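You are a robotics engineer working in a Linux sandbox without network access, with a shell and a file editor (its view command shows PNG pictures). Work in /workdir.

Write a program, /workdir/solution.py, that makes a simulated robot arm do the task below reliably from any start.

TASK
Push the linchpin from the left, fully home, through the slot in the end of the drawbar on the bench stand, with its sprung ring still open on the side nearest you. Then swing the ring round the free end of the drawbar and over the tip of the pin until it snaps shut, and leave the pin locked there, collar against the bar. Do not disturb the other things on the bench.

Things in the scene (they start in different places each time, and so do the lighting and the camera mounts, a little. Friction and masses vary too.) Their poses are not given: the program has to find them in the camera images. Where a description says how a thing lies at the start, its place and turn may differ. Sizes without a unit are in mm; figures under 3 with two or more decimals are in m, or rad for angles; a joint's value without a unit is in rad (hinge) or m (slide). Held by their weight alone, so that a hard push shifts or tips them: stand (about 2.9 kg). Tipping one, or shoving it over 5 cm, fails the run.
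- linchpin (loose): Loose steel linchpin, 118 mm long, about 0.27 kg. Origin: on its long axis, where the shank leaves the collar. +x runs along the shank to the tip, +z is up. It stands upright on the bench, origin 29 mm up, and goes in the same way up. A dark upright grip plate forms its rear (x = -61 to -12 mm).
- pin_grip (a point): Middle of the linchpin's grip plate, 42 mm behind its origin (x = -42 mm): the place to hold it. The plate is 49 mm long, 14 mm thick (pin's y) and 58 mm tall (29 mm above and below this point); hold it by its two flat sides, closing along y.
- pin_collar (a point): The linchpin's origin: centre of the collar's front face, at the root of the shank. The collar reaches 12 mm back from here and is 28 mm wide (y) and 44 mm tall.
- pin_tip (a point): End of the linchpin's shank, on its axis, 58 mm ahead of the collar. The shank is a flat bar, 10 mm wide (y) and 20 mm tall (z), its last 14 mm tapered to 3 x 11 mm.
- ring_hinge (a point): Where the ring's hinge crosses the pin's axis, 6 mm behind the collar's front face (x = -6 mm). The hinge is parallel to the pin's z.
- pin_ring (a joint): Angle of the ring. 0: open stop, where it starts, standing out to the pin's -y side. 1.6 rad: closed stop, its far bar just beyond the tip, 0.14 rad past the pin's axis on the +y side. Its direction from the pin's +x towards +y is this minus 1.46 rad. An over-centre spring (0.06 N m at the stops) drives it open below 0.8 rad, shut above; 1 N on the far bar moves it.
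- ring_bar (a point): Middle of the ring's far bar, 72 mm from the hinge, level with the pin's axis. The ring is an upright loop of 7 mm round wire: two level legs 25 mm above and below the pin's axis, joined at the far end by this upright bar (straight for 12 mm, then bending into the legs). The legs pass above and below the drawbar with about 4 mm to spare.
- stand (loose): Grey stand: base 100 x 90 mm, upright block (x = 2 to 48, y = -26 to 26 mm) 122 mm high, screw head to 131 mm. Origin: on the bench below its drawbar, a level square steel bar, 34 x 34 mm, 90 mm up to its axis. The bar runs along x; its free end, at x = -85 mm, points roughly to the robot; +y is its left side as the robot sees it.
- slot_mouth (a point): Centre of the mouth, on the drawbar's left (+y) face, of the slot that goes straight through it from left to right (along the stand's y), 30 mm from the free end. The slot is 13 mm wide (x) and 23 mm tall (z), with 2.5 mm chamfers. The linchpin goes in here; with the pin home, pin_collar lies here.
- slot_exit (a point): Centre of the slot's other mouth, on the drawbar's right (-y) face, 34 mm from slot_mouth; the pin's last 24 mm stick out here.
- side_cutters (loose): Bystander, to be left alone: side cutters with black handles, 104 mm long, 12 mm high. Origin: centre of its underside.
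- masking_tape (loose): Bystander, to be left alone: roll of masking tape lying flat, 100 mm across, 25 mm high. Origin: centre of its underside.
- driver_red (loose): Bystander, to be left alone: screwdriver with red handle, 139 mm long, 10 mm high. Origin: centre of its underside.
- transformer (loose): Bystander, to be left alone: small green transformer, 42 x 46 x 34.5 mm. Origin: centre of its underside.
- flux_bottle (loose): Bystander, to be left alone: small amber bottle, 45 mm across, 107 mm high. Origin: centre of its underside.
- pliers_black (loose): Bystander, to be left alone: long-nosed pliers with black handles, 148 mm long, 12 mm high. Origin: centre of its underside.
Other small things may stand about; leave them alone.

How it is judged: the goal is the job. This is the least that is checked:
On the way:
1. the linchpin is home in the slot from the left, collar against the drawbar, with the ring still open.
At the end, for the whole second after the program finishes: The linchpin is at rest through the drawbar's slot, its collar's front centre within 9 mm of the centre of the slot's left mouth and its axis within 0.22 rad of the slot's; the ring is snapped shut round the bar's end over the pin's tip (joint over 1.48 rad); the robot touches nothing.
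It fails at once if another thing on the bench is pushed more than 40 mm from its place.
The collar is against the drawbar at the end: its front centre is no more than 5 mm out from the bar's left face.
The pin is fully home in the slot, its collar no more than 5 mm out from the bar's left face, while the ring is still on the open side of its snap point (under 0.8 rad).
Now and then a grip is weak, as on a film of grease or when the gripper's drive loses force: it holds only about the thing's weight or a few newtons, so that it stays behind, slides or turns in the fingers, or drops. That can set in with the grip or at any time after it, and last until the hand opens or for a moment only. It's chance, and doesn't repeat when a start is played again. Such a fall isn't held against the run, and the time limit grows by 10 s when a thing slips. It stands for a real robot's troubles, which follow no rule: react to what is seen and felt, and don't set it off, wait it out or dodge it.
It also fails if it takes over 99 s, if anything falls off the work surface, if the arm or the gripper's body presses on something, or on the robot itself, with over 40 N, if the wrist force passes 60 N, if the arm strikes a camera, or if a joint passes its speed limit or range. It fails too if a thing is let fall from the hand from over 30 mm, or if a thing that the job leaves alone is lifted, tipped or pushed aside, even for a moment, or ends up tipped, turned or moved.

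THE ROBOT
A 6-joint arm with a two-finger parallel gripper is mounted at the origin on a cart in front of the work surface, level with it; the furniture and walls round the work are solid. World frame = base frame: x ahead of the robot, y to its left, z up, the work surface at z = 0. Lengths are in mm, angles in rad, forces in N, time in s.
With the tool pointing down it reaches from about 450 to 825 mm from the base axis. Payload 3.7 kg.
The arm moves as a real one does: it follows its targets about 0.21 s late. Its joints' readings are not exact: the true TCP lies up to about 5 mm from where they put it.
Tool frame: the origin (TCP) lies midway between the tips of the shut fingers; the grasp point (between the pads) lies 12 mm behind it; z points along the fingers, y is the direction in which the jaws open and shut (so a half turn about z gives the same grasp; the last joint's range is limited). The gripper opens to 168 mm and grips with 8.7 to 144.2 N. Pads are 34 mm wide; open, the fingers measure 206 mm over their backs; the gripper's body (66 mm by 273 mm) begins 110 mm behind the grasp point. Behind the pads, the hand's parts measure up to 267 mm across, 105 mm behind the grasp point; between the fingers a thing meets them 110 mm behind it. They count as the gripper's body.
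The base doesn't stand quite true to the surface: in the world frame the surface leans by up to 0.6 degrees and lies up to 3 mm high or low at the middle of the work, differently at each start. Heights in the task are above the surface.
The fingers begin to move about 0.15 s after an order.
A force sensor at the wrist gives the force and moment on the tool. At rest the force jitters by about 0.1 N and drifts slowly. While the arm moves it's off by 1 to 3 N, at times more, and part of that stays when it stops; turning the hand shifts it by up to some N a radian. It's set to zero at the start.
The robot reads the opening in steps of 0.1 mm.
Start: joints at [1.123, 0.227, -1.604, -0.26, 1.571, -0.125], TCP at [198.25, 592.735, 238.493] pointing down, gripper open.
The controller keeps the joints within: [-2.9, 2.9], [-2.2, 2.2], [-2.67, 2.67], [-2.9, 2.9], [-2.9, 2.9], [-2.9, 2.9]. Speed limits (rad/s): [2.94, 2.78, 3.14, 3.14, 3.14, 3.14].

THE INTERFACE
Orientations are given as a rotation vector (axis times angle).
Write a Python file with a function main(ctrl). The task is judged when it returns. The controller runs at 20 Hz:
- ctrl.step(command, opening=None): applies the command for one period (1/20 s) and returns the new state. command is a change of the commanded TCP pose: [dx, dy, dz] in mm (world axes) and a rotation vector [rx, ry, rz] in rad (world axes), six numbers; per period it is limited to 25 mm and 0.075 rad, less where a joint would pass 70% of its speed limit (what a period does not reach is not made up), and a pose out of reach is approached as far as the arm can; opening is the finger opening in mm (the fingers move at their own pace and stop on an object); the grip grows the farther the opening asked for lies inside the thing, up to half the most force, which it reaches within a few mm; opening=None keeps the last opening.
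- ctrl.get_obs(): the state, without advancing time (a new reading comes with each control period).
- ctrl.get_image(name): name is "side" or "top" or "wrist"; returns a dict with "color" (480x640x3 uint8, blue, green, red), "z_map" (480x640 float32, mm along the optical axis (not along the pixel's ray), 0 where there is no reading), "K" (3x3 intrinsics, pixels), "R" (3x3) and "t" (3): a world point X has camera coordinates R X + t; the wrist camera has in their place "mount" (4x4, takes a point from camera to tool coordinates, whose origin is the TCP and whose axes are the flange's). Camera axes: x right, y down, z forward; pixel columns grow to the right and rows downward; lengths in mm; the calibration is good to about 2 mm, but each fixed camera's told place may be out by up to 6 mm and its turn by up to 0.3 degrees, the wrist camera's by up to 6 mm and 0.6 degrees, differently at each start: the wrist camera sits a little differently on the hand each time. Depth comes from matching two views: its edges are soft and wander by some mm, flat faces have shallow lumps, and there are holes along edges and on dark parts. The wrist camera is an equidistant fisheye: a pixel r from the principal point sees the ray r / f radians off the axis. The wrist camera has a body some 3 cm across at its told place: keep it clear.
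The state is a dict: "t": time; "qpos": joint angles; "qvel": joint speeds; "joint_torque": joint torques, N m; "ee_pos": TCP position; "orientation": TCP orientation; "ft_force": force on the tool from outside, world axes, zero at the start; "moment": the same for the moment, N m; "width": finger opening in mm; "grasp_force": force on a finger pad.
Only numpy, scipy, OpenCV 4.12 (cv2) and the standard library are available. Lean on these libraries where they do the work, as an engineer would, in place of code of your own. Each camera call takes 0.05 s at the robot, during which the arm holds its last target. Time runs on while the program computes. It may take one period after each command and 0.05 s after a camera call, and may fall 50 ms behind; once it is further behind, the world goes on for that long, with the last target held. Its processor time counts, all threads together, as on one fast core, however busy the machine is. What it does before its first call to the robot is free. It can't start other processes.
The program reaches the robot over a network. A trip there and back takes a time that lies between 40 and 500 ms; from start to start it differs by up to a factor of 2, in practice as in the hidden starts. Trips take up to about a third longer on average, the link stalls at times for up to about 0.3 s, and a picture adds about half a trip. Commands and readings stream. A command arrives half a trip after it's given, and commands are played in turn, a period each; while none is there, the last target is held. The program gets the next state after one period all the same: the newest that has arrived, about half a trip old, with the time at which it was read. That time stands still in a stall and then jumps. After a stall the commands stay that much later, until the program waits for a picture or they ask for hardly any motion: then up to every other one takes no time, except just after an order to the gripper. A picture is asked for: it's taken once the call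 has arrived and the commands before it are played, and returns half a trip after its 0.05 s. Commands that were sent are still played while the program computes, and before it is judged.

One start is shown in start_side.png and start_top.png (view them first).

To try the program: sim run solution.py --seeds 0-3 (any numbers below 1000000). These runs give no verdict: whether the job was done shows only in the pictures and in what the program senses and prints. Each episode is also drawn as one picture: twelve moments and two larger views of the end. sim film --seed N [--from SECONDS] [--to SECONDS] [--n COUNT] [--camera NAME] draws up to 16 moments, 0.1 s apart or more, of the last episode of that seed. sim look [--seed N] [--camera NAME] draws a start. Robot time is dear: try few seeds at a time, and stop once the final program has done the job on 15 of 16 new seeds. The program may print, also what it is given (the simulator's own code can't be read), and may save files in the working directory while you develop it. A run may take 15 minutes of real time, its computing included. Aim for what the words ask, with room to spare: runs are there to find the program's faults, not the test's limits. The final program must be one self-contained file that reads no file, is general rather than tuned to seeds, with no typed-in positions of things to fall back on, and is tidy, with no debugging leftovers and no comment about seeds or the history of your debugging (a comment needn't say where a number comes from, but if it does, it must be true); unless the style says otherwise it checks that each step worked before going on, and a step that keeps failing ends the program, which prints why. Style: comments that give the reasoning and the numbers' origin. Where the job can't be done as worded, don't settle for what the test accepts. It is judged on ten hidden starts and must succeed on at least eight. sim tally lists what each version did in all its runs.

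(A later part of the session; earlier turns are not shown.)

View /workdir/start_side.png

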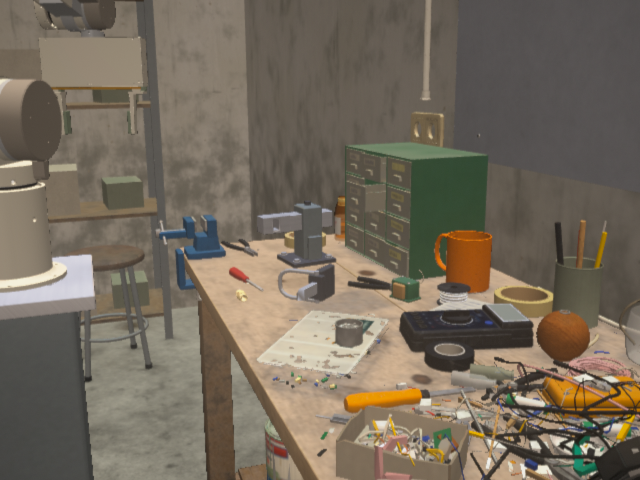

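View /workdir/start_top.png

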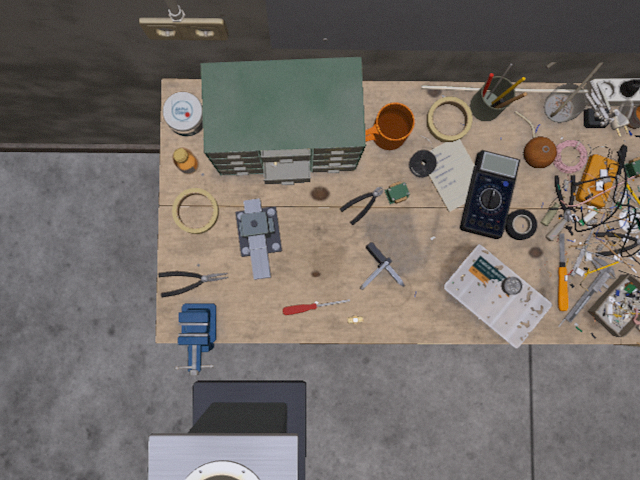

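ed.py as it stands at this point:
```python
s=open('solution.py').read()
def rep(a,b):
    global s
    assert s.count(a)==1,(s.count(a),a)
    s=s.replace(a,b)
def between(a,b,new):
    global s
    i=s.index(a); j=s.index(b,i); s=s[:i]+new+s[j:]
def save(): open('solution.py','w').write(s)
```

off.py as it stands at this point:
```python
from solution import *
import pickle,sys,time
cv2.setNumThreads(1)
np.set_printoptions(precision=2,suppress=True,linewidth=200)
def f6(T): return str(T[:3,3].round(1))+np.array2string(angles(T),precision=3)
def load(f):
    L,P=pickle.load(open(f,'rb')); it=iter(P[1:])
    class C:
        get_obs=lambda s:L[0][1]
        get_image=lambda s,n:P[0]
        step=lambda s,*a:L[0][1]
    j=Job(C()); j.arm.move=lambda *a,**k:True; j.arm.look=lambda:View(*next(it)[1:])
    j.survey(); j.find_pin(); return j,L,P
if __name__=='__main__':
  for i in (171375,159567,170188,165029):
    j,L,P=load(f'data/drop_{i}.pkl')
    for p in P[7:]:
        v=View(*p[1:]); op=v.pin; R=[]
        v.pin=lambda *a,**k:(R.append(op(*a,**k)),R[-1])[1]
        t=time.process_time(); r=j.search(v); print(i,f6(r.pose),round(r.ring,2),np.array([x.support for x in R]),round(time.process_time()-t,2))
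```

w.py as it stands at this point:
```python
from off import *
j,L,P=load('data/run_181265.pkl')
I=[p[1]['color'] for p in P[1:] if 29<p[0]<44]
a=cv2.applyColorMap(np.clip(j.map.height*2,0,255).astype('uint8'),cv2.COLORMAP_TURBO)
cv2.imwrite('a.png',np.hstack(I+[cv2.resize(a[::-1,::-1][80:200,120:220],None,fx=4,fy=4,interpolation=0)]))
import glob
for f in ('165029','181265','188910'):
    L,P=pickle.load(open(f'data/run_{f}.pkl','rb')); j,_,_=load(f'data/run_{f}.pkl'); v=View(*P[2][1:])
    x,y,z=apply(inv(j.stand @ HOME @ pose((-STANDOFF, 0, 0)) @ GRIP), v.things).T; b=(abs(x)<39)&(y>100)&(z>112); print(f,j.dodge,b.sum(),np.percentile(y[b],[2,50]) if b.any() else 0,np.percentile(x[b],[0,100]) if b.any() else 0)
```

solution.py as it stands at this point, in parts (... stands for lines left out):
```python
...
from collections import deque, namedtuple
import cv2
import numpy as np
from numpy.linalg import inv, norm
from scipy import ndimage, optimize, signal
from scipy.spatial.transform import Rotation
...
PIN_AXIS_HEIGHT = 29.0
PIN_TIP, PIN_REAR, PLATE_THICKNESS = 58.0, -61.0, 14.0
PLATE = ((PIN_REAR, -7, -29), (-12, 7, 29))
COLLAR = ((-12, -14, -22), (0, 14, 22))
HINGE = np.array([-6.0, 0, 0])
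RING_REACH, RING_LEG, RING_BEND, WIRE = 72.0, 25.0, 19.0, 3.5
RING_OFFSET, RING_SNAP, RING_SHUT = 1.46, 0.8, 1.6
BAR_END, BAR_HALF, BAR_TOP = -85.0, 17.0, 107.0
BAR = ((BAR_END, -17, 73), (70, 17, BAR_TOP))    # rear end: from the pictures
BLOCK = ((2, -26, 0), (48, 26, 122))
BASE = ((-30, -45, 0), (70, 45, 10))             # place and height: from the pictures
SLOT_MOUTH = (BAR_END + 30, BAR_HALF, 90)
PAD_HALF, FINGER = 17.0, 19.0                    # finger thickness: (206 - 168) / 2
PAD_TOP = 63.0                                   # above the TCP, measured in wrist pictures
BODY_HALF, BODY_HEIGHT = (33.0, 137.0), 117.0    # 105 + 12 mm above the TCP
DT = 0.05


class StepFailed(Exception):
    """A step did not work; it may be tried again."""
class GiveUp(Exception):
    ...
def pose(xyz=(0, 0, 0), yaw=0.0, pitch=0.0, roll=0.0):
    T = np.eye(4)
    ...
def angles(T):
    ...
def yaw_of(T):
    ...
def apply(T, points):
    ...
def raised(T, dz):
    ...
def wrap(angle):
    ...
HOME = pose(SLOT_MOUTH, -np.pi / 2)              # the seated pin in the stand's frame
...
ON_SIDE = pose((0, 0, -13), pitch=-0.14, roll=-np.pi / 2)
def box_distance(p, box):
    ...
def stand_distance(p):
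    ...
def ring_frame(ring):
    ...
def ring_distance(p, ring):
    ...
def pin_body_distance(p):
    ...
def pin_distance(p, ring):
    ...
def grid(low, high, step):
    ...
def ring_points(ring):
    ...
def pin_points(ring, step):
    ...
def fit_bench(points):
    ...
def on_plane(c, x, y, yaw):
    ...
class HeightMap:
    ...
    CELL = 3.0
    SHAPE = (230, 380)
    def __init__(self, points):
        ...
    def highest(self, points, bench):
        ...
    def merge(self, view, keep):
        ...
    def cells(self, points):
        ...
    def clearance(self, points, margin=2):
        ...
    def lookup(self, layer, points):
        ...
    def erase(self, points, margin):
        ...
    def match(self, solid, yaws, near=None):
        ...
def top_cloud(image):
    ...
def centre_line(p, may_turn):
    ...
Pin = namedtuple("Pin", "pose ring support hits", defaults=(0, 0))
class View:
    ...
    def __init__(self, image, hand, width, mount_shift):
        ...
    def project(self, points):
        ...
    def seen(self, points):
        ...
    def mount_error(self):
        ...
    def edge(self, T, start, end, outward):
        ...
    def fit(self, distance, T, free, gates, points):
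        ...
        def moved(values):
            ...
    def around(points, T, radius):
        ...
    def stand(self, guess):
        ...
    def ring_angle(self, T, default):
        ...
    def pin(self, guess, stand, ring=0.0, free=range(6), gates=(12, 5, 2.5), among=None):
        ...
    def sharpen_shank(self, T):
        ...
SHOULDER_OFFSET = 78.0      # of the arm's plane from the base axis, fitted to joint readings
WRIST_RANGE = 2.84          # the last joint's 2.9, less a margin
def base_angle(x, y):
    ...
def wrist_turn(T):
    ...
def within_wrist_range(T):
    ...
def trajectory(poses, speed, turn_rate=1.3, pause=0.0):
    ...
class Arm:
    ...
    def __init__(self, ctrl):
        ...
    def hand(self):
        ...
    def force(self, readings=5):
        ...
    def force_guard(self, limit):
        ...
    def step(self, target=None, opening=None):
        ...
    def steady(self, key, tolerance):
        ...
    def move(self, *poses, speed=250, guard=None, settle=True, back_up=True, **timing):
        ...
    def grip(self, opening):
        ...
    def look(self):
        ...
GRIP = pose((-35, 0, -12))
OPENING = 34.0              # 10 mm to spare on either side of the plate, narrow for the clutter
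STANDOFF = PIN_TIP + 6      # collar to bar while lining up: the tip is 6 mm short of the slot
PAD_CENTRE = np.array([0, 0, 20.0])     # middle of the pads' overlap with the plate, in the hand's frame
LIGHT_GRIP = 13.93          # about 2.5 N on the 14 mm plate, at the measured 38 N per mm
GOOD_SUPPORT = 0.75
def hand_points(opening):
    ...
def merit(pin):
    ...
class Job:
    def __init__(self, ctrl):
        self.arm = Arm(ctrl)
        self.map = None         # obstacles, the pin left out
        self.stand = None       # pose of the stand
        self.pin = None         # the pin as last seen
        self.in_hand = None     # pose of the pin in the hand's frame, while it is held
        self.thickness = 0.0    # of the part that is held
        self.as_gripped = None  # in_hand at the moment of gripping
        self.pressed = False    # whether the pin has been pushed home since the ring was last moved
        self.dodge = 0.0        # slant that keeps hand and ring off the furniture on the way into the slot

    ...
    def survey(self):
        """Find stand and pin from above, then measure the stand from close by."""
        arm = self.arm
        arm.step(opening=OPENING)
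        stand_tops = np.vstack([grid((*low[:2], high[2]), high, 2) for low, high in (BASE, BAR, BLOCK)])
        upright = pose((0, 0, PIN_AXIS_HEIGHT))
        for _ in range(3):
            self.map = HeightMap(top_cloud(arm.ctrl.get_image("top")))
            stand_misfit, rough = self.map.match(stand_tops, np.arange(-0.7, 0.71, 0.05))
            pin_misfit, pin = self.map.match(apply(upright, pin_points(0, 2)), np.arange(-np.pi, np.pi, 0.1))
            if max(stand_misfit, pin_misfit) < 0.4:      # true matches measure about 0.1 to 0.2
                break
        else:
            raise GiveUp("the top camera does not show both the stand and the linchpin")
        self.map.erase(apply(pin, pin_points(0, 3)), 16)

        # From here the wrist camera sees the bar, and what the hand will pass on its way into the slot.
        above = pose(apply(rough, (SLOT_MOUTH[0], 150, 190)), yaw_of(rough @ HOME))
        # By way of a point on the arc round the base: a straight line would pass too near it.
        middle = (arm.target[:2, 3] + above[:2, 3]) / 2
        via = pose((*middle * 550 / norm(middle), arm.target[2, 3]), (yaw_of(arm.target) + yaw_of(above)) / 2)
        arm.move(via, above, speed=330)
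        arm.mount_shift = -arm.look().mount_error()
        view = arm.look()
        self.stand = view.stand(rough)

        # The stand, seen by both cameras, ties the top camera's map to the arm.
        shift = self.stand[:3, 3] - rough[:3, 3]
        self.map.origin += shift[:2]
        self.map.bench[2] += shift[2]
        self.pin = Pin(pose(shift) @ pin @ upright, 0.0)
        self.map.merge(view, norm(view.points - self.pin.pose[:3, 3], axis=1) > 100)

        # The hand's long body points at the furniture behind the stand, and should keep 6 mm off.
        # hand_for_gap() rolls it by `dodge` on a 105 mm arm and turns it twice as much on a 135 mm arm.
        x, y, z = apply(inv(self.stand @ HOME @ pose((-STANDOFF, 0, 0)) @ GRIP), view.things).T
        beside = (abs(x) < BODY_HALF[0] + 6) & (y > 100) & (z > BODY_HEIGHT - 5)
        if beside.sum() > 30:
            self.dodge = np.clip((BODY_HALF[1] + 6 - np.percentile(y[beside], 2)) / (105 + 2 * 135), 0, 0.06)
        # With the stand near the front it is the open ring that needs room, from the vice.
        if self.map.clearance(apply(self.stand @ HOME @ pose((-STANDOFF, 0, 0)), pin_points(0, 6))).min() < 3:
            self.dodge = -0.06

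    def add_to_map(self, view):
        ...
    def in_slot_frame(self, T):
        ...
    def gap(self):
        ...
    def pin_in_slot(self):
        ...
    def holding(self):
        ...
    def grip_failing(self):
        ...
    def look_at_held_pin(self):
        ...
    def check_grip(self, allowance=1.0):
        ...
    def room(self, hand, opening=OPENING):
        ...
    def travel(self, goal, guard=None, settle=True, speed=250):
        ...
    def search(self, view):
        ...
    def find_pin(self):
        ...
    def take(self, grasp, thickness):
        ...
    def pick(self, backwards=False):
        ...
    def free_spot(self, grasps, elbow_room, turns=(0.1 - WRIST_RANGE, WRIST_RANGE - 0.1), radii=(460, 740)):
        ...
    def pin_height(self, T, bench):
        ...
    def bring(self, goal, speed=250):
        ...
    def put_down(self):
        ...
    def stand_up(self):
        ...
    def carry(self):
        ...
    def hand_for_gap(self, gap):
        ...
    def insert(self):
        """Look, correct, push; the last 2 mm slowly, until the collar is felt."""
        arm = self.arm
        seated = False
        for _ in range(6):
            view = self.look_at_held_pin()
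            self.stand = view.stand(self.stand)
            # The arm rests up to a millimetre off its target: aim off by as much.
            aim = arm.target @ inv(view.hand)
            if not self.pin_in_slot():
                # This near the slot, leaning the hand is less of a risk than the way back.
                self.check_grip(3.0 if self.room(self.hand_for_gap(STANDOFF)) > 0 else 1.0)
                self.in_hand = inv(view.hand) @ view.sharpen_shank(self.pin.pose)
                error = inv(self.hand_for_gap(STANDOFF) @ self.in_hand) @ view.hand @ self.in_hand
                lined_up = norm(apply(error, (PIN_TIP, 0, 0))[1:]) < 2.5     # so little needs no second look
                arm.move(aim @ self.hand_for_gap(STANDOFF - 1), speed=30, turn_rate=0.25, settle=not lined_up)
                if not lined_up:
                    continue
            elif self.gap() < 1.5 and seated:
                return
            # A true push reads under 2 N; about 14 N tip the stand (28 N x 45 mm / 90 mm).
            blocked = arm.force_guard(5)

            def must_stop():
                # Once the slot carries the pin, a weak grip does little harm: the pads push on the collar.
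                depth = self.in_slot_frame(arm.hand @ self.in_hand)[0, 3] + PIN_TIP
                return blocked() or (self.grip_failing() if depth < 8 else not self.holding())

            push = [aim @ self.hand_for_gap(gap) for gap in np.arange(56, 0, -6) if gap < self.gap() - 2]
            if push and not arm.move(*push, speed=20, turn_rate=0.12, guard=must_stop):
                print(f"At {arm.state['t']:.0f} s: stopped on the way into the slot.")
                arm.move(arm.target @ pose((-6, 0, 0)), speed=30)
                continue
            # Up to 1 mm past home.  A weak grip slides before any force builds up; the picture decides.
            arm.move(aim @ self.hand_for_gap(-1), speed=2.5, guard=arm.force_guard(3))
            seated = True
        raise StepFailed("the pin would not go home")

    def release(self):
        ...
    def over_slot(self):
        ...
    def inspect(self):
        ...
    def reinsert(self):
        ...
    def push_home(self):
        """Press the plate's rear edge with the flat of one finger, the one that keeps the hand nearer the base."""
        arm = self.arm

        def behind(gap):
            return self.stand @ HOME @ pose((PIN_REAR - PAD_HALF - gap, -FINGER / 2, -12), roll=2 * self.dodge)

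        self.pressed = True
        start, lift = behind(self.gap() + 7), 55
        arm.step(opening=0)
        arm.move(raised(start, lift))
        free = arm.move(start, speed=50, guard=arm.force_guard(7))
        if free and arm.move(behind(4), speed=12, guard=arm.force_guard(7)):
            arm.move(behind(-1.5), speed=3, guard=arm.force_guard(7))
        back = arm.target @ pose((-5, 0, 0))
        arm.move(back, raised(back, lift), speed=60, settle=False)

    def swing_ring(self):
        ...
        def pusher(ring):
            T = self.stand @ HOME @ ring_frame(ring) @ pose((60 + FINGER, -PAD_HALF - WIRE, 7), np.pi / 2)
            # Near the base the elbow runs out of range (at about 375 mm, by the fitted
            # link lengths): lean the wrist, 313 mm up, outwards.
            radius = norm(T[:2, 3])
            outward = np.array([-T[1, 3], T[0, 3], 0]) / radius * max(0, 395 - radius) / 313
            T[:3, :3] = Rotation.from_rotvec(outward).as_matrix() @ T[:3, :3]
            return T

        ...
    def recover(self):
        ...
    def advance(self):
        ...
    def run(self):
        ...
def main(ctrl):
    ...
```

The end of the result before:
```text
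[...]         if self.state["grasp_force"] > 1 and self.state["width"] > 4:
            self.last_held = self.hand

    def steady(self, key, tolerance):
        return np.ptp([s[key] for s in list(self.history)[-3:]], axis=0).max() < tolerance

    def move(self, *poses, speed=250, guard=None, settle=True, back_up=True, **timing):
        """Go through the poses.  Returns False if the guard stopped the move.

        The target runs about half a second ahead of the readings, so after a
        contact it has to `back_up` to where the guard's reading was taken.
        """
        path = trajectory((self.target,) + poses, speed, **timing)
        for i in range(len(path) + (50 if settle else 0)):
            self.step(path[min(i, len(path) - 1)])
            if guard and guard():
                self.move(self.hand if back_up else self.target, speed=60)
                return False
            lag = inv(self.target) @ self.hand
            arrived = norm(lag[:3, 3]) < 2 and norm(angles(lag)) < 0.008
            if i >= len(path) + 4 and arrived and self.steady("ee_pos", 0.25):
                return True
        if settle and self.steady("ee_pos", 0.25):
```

```bash
cd /workdir; python3 - <<'E'
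from ed import *
rep("pose((-STANDOFF, 0, 0)), pin_points(0, 6))).min() < 3:","pose((-STANDOFF, 0, 0)), ring_points(0)), 3).min() < 7:")
rep("            blocked = arm.force_guard(5)\n","            # Starting from inside the slot, the hand also takes up the pin's weight.\n            blocked = arm.force_guard(8 if self.pin_in_slot() else 5)\n")
rep("        self.pin = None         # the pin as last seen","        self.pin = None         # the pin as last seen or felt")
rep("PAD_TOP = 63.0                                   # above the TCP, measured in wrist pictures","PAD_TOP = 63.0                                   # above the TCP, estimated from wrist pictures")
rep("fitted\n            # link lengths): lean the wrist, 313 mm up, outwards.","fitted\n            # link lengths): lean the wrist, which is 313 mm up, outwards.")
rep('''        """Press the plate's rear edge with the flat of one finger, the one that keeps the hand nearer the base."""''','''        """Press the plate's rear edge with the flat of the far finger."""''')
save()
E
cat > w.py <<'E'
from off import *
for f in ('165029','181265','188910','180549'): print(load(f'data/run_{f}.pkl')[0].dodge)
E
python3 w.py; awk 'length>115' solution.py; sim run solution.py --seeds 100-105
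```

```text
0.0
0.0
0.0
0.0
        others = [pose(apply(self.stand, (-80, side, 170)), yaw_of(self.stand @ HOME)) for side in (170, -30, -170)]
seed 100: ran (42.78 s, 1.05 s of it while the program computed)
  peaks (forces smoothed over 0.04 s; joint_speed as a share of its limit): {'wrist_N': 4.65, 'joint_speed': 0.49}
  printed:
    Done: collar 2.8 mm from the bar, ring at 1.61 rad.
seed 101: ran (64.87 s, 0.91 s of it while the program computed)
  peaks (forces smoothed over 0.04 s; joint_speed as a share of its limit): {'wrist_N': 4.88, 'joint_speed': 0.49}
  printed:
    Done: collar 2.9 mm from the bar, ring at 1.61 rad.
seed 102: ran (44.96 s, 0.97 s of it while the program computed)
  peaks (forces smoothed over 0.04 s; joint_speed as a share of its limit): {'wrist_N': 4.3, 'joint_speed': 0.49}
  printed:
    Done: collar 2.9 mm from the bar, ring at 1.60 rad.
seed 103: ran (40.63 s, 0.96 s of it while the program computed)
  peaks (forces smoothed over 0.04 s; joint_speed as a share of its limit): {'wrist_N': 4.41, 'joint_speed': 0.48}
  printed:
    Done: collar 2.4 mm from the bar, ring at 1.62 rad.
seed 104: ran (46.0 s, 1.3 s of it while the program computed)
  peaks (forces smoothed over 0.04 s; joint_speed as a share of its limit): {'wrist_N': 4.25, 'joint_speed': 0.49}
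  printed:
    Done: collar 2.6 mm from the bar, ring at 1.60 rad.
seed 105: ran (45.63 s, 1.11 s of it while the program computed)
  peaks (forces smoothed over 0.04 s; joint_speed as a share of its limit): {'wrist_N': 4.93, 'joint_speed': 0.49}
  printed:
    Done: collar 2.5 mm from the bar, ring at 1.61 rad.
seed 100 drawn, picture: /workdir/pics/film_45_100.png
seed 101 drawn, picture: /workdir/pics/film_45_101.png
seed 102 drawn, picture: /workdir/pics/film_45_102.png
seed 103 drawn, picture: /workdir/pics/film_45_103.png
seed 104 drawn, picture: /workdir/pics/film_45_104.png
seed 105 drawn, picture: /workdir/pics/film_45_105.png
6 run
```

```bash
cd /workdir; sim run solution.py --seeds 106-110; sim run solution.py --seeds 111-115
```

```text
seed 106: ran (43.73 s, 0.79 s of it while the program computed)
  peaks (forces smoothed over 0.04 s; joint_speed as a share of its limit): {'wrist_N': 5.29, 'joint_speed': 0.48}
  printed:
    Done: collar 2.5 mm from the bar, ring at 1.61 rad.
seed 107: ran (45.13 s, 0.95 s of it while the program computed)
  peaks (forces smoothed over 0.04 s; joint_speed as a share of its limit): {'wrist_N': 5.69, 'joint_speed': 0.5}
  printed:
    Done: collar 2.3 mm from the bar, ring at 1.62 rad.
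seed 108: ran (56.75 s, 1.27 s of it while the program computed)
  peaks (forces smoothed over 0.04 s; joint_speed as a share of its limit): {'wrist_N': 4.79, 'joint_speed': 0.49}
  printed:
    At 16 s: the grip failed on the way to the stand.
    Done: collar 2.3 mm from the bar, ring at 1.60 rad.
seed 109: ran (44.48 s, 0.91 s of it while the program computed)
  peaks (forces smoothed over 0.04 s; joint_speed as a share of its limit): {'wrist_N': 4.53, 'joint_speed': 0.49}
  printed:
    Done: collar 2.7 mm from the bar, ring at 1.60 rad.
seed 110: ran (41.39 s, 0.8 s of it while the program computed)
  peaks (forces smoothed over 0.04 s; joint_speed as a share of its limit): {'wrist_N': 5.12, 'joint_speed': 0.49}
  printed:
    Done: collar 2.7 mm from the bar, ring at 1.60 rad.
seed 106 drawn, picture: /workdir/pics/film_50_106.png
seed 107 drawn, picture: /workdir/pics/film_50_107.png
seed 108 drawn, picture: /workdir/pics/film_50_108.png
seed 109 drawn, picture: /workdir/pics/film_50_109.png
seed 110 drawn, picture: /workdir/pics/film_50_110.png
5 run
seed 111: ran (43.01 s, 0.76 s of it while the program computed)
  peaks (forces smoothed over 0.04 s; joint_speed as a share of its limit): {'wrist_N': 4.79, 'joint_speed': 0.49}
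  printed:
    Done: collar 2.4 mm from the bar, ring at 1.60 rad.
seed 112: ran (47.06 s, 0.84 s of it while the program computed)
  peaks (forces smoothed over 0.04 s; joint_speed as a share of its limit): {'wrist_N': 5.1, 'joint_speed': 0.56}
  printed:
    Done: collar 2.4 mm from the bar, ring at 1.60 rad.
seed 113: ran (47.03 s, 0.95 s of it while the program computed)
  peaks (forces smoothed over 0.04 s; joint_speed as a share of its limit): {'wrist_N': 4.74, 'joint_speed': 0.53}
  printed:
    Done: collar 2.5 mm from the bar, ring at 1.61 rad.
seed 114: ran (43.98 s, 0.8 s of it while the program computed)
  peaks (forces smoothed over 0.04 s; joint_speed as a share of its limit): {'wrist_N': 4.74, 'joint_speed': 0.5}
  printed:
    Done: collar 2.6 mm from the bar, ring at 1.61 rad.
seed 115: ran (59.15 s, 1.1 s of it while the program computed)
  peaks (forces smoothed over 0.04 s; joint_speed as a share of its limit): {'wrist_N': 4.22, 'joint_speed': 0.49}
  printed:
    Done: collar 2.0 mm from the bar, ring at 1.61 rad.
seed 111 drawn, picture: /workdir/pics/film_55_111.png
seed 112 drawn, picture: /workdir/pics/film_55_112.png
seed 113 drawn, picture: /workdir/pics/film_55_113.png
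seed 114 drawn, picture: /workdir/pics/film_55_114.png
seed 115 drawn, picture: /workdir/pics/film_55_115.png
5 run
```

```bash
cd /workdir; python3 -c "
import cv2,glob,numpy as np
L=[]
for s in range(100,116):
    a=cv2.imread(glob.glob(f'pics/film_*_{s}.png')[0]); a=cv2.resize(a[790:950,160:360],None,fx=2,fy=2,interpolation=2); cv2.putText(a,str(s),(5,20),0,.7,(0,0,255),2); L.append(a)
cv2.imwrite('a.png',np.vstack([np.hstack(L[i:i+4]) for i in range(0,16,4)]))"
a=$(sim film --seed 108 --from 0 --to 56 --n 12 --camera top | sed 's/.*: //'); cp $a b.png; a=$(sim film --seed 101 --from 0 --to 64 --n 16 --camera top | sed 's/.*: //'); cp $a c.png; sim tally | tail -25; grep -n -i "seed\|pickle\|open(\|todo" solution.py
```

View /workdir/a.png

View /workdir/b.png

View /workdir/c.png

```text
versions 1-2: 8 runs
version 3, t.py: 3 runs, on seeds 0-2; peak wrist force 15 N, highest fall 0 mm, largest shift of a thing to be left alone 0 mm
version 4, t.py: 3 runs, on seeds 0,27,33; peak wrist force 0 N, highest fall 0 mm, largest shift of a thing to be left alone 0 mm
version 5, t.py: 3 runs, on seeds 0,27,33; peak wrist force 13 N, highest fall 0 mm, largest shift of a thing to be left alone 0 mm
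version 6, t.py: 4 runs, on seeds 1-4; peak wrist force 5 N, highest fall 103 mm, largest shift of a thing to be left alone 15 mm
version 7, t.py: 3 runs, on seeds 1-2,4; peak wrist force 11 N, highest fall 74 mm, largest shift of a thing to be left alone 14 mm
version 8, t.py: 3 runs, on seeds 1-2,4; peak wrist force 15 N, highest fall 95 mm, largest shift of a thing to be left alone 16 mm
version 9, t.py: 3 runs, on seeds 1-2,4; peak wrist force 47 N, highest fall 94 mm, largest shift of a thing to be left alone 13 mm
version 10, t.py: 2 runs, on seeds 1-2; peak wrist force 7 N, highest fall 78 mm, largest shift of a thing to be left alone 11 mm
version 11, t.py: 2 runs, on seeds 20-21; peak wrist force 7 N, highest fall 0 mm, largest shift of a thing to be left alone 0 mm
version 12, t.py: 3 runs, on seeds 4,20,28; peak wrist force 42 N, highest fall 0 mm, largest shift of a thing to be left alone 0 mm
version 13, t.py: 2 runs, on seeds 11,28; peak wrist force 10 N, highest fall 0 mm, largest shift of a thing to be left alone 0 mm
version 14, solution.py as it stands: 16 runs, on seeds 100-115; peak wrist force 6 N, highest fall 1 mm, largest shift of a thing to be left alone 0 mm
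```

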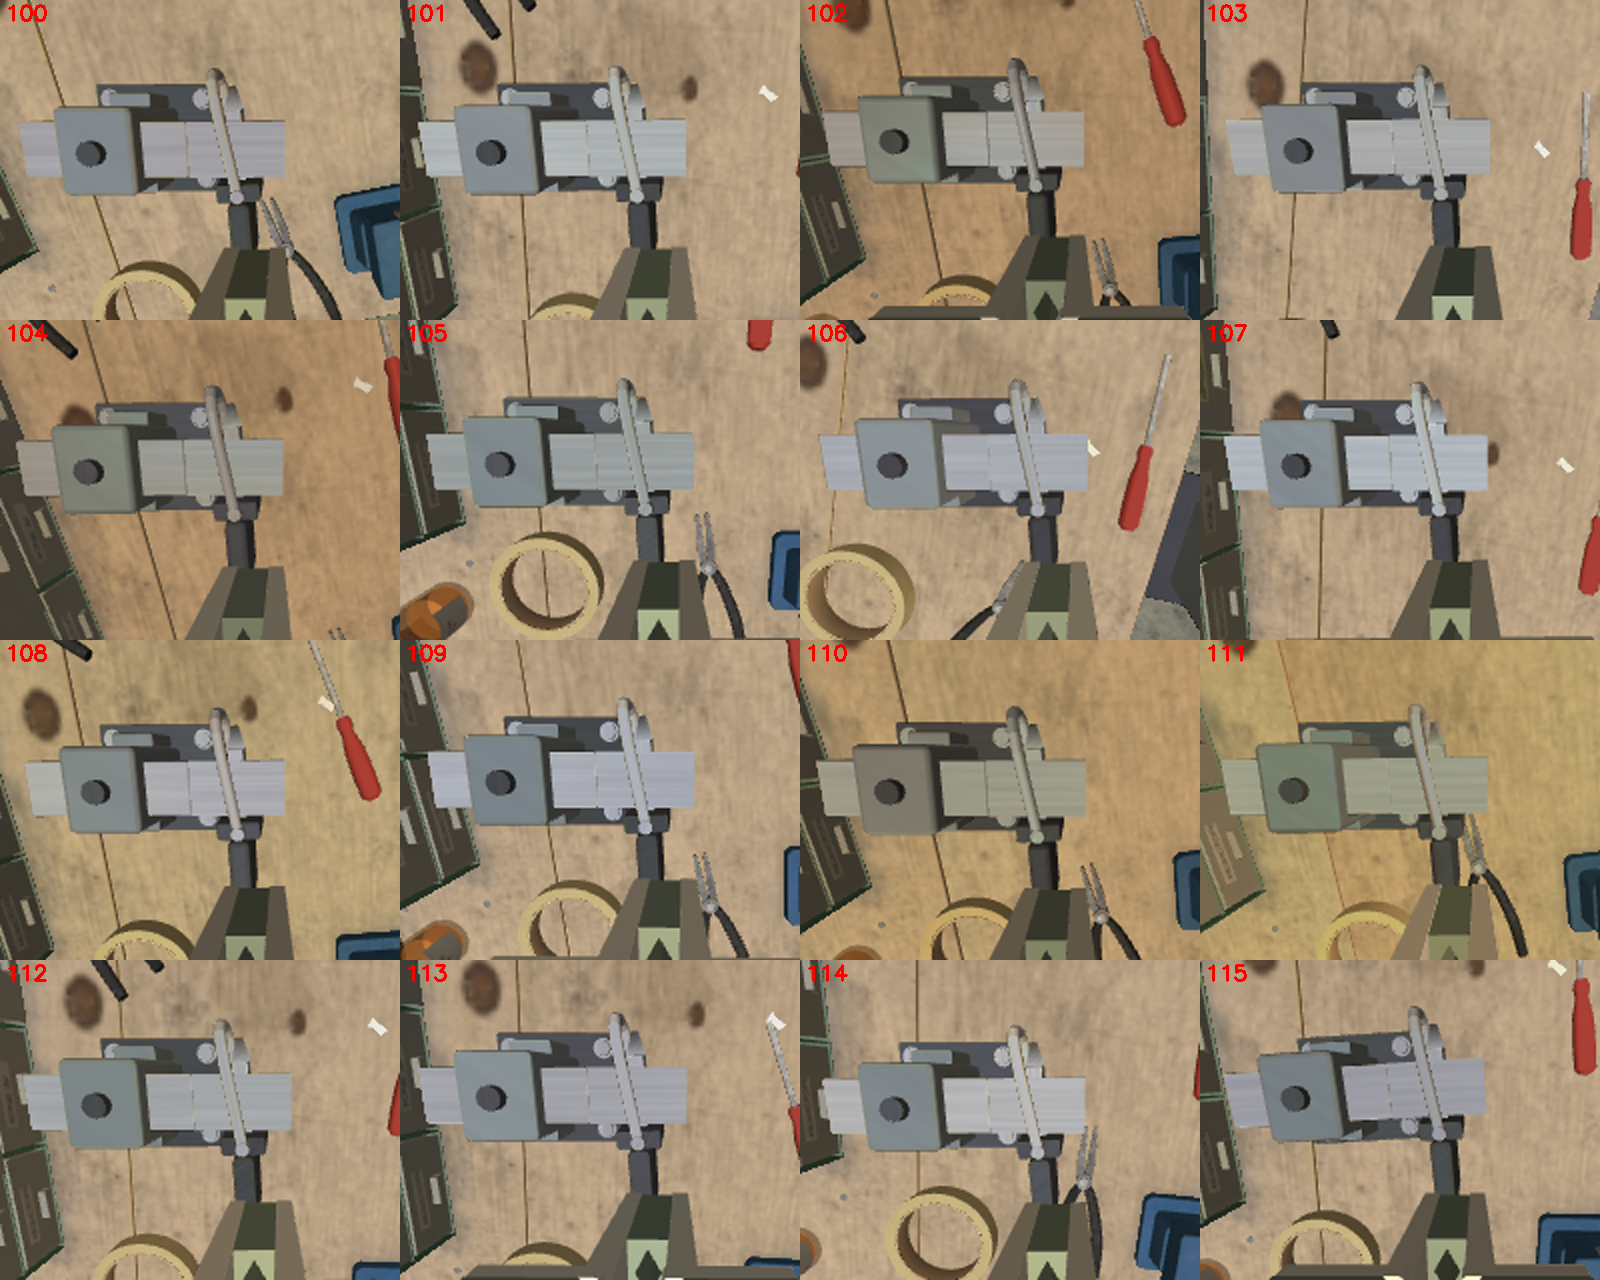

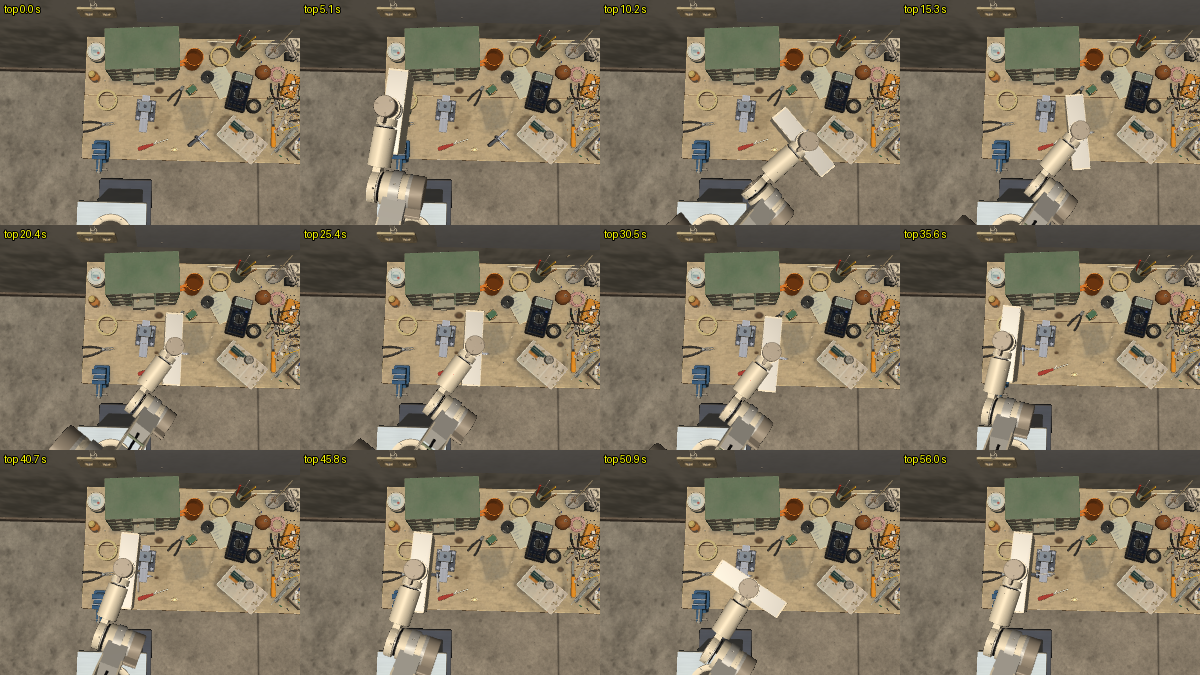

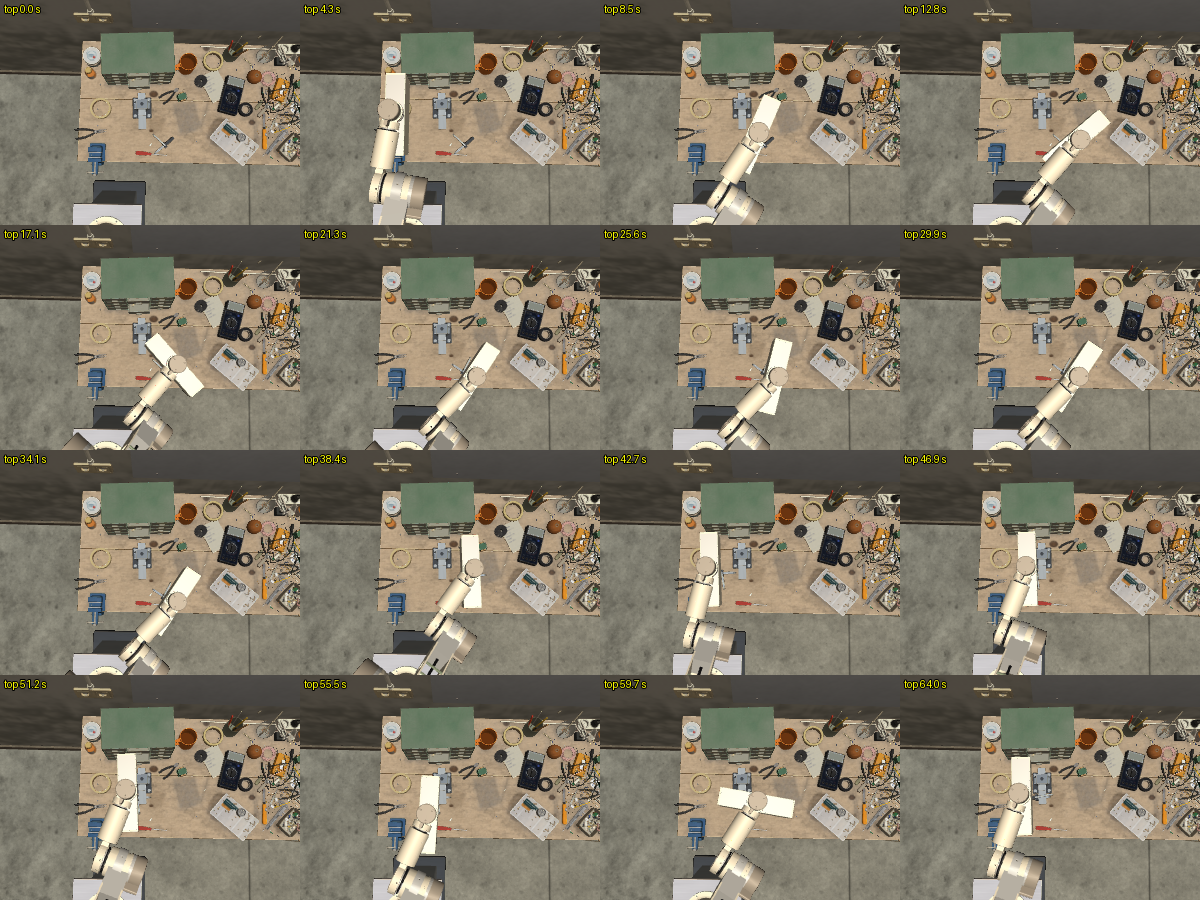

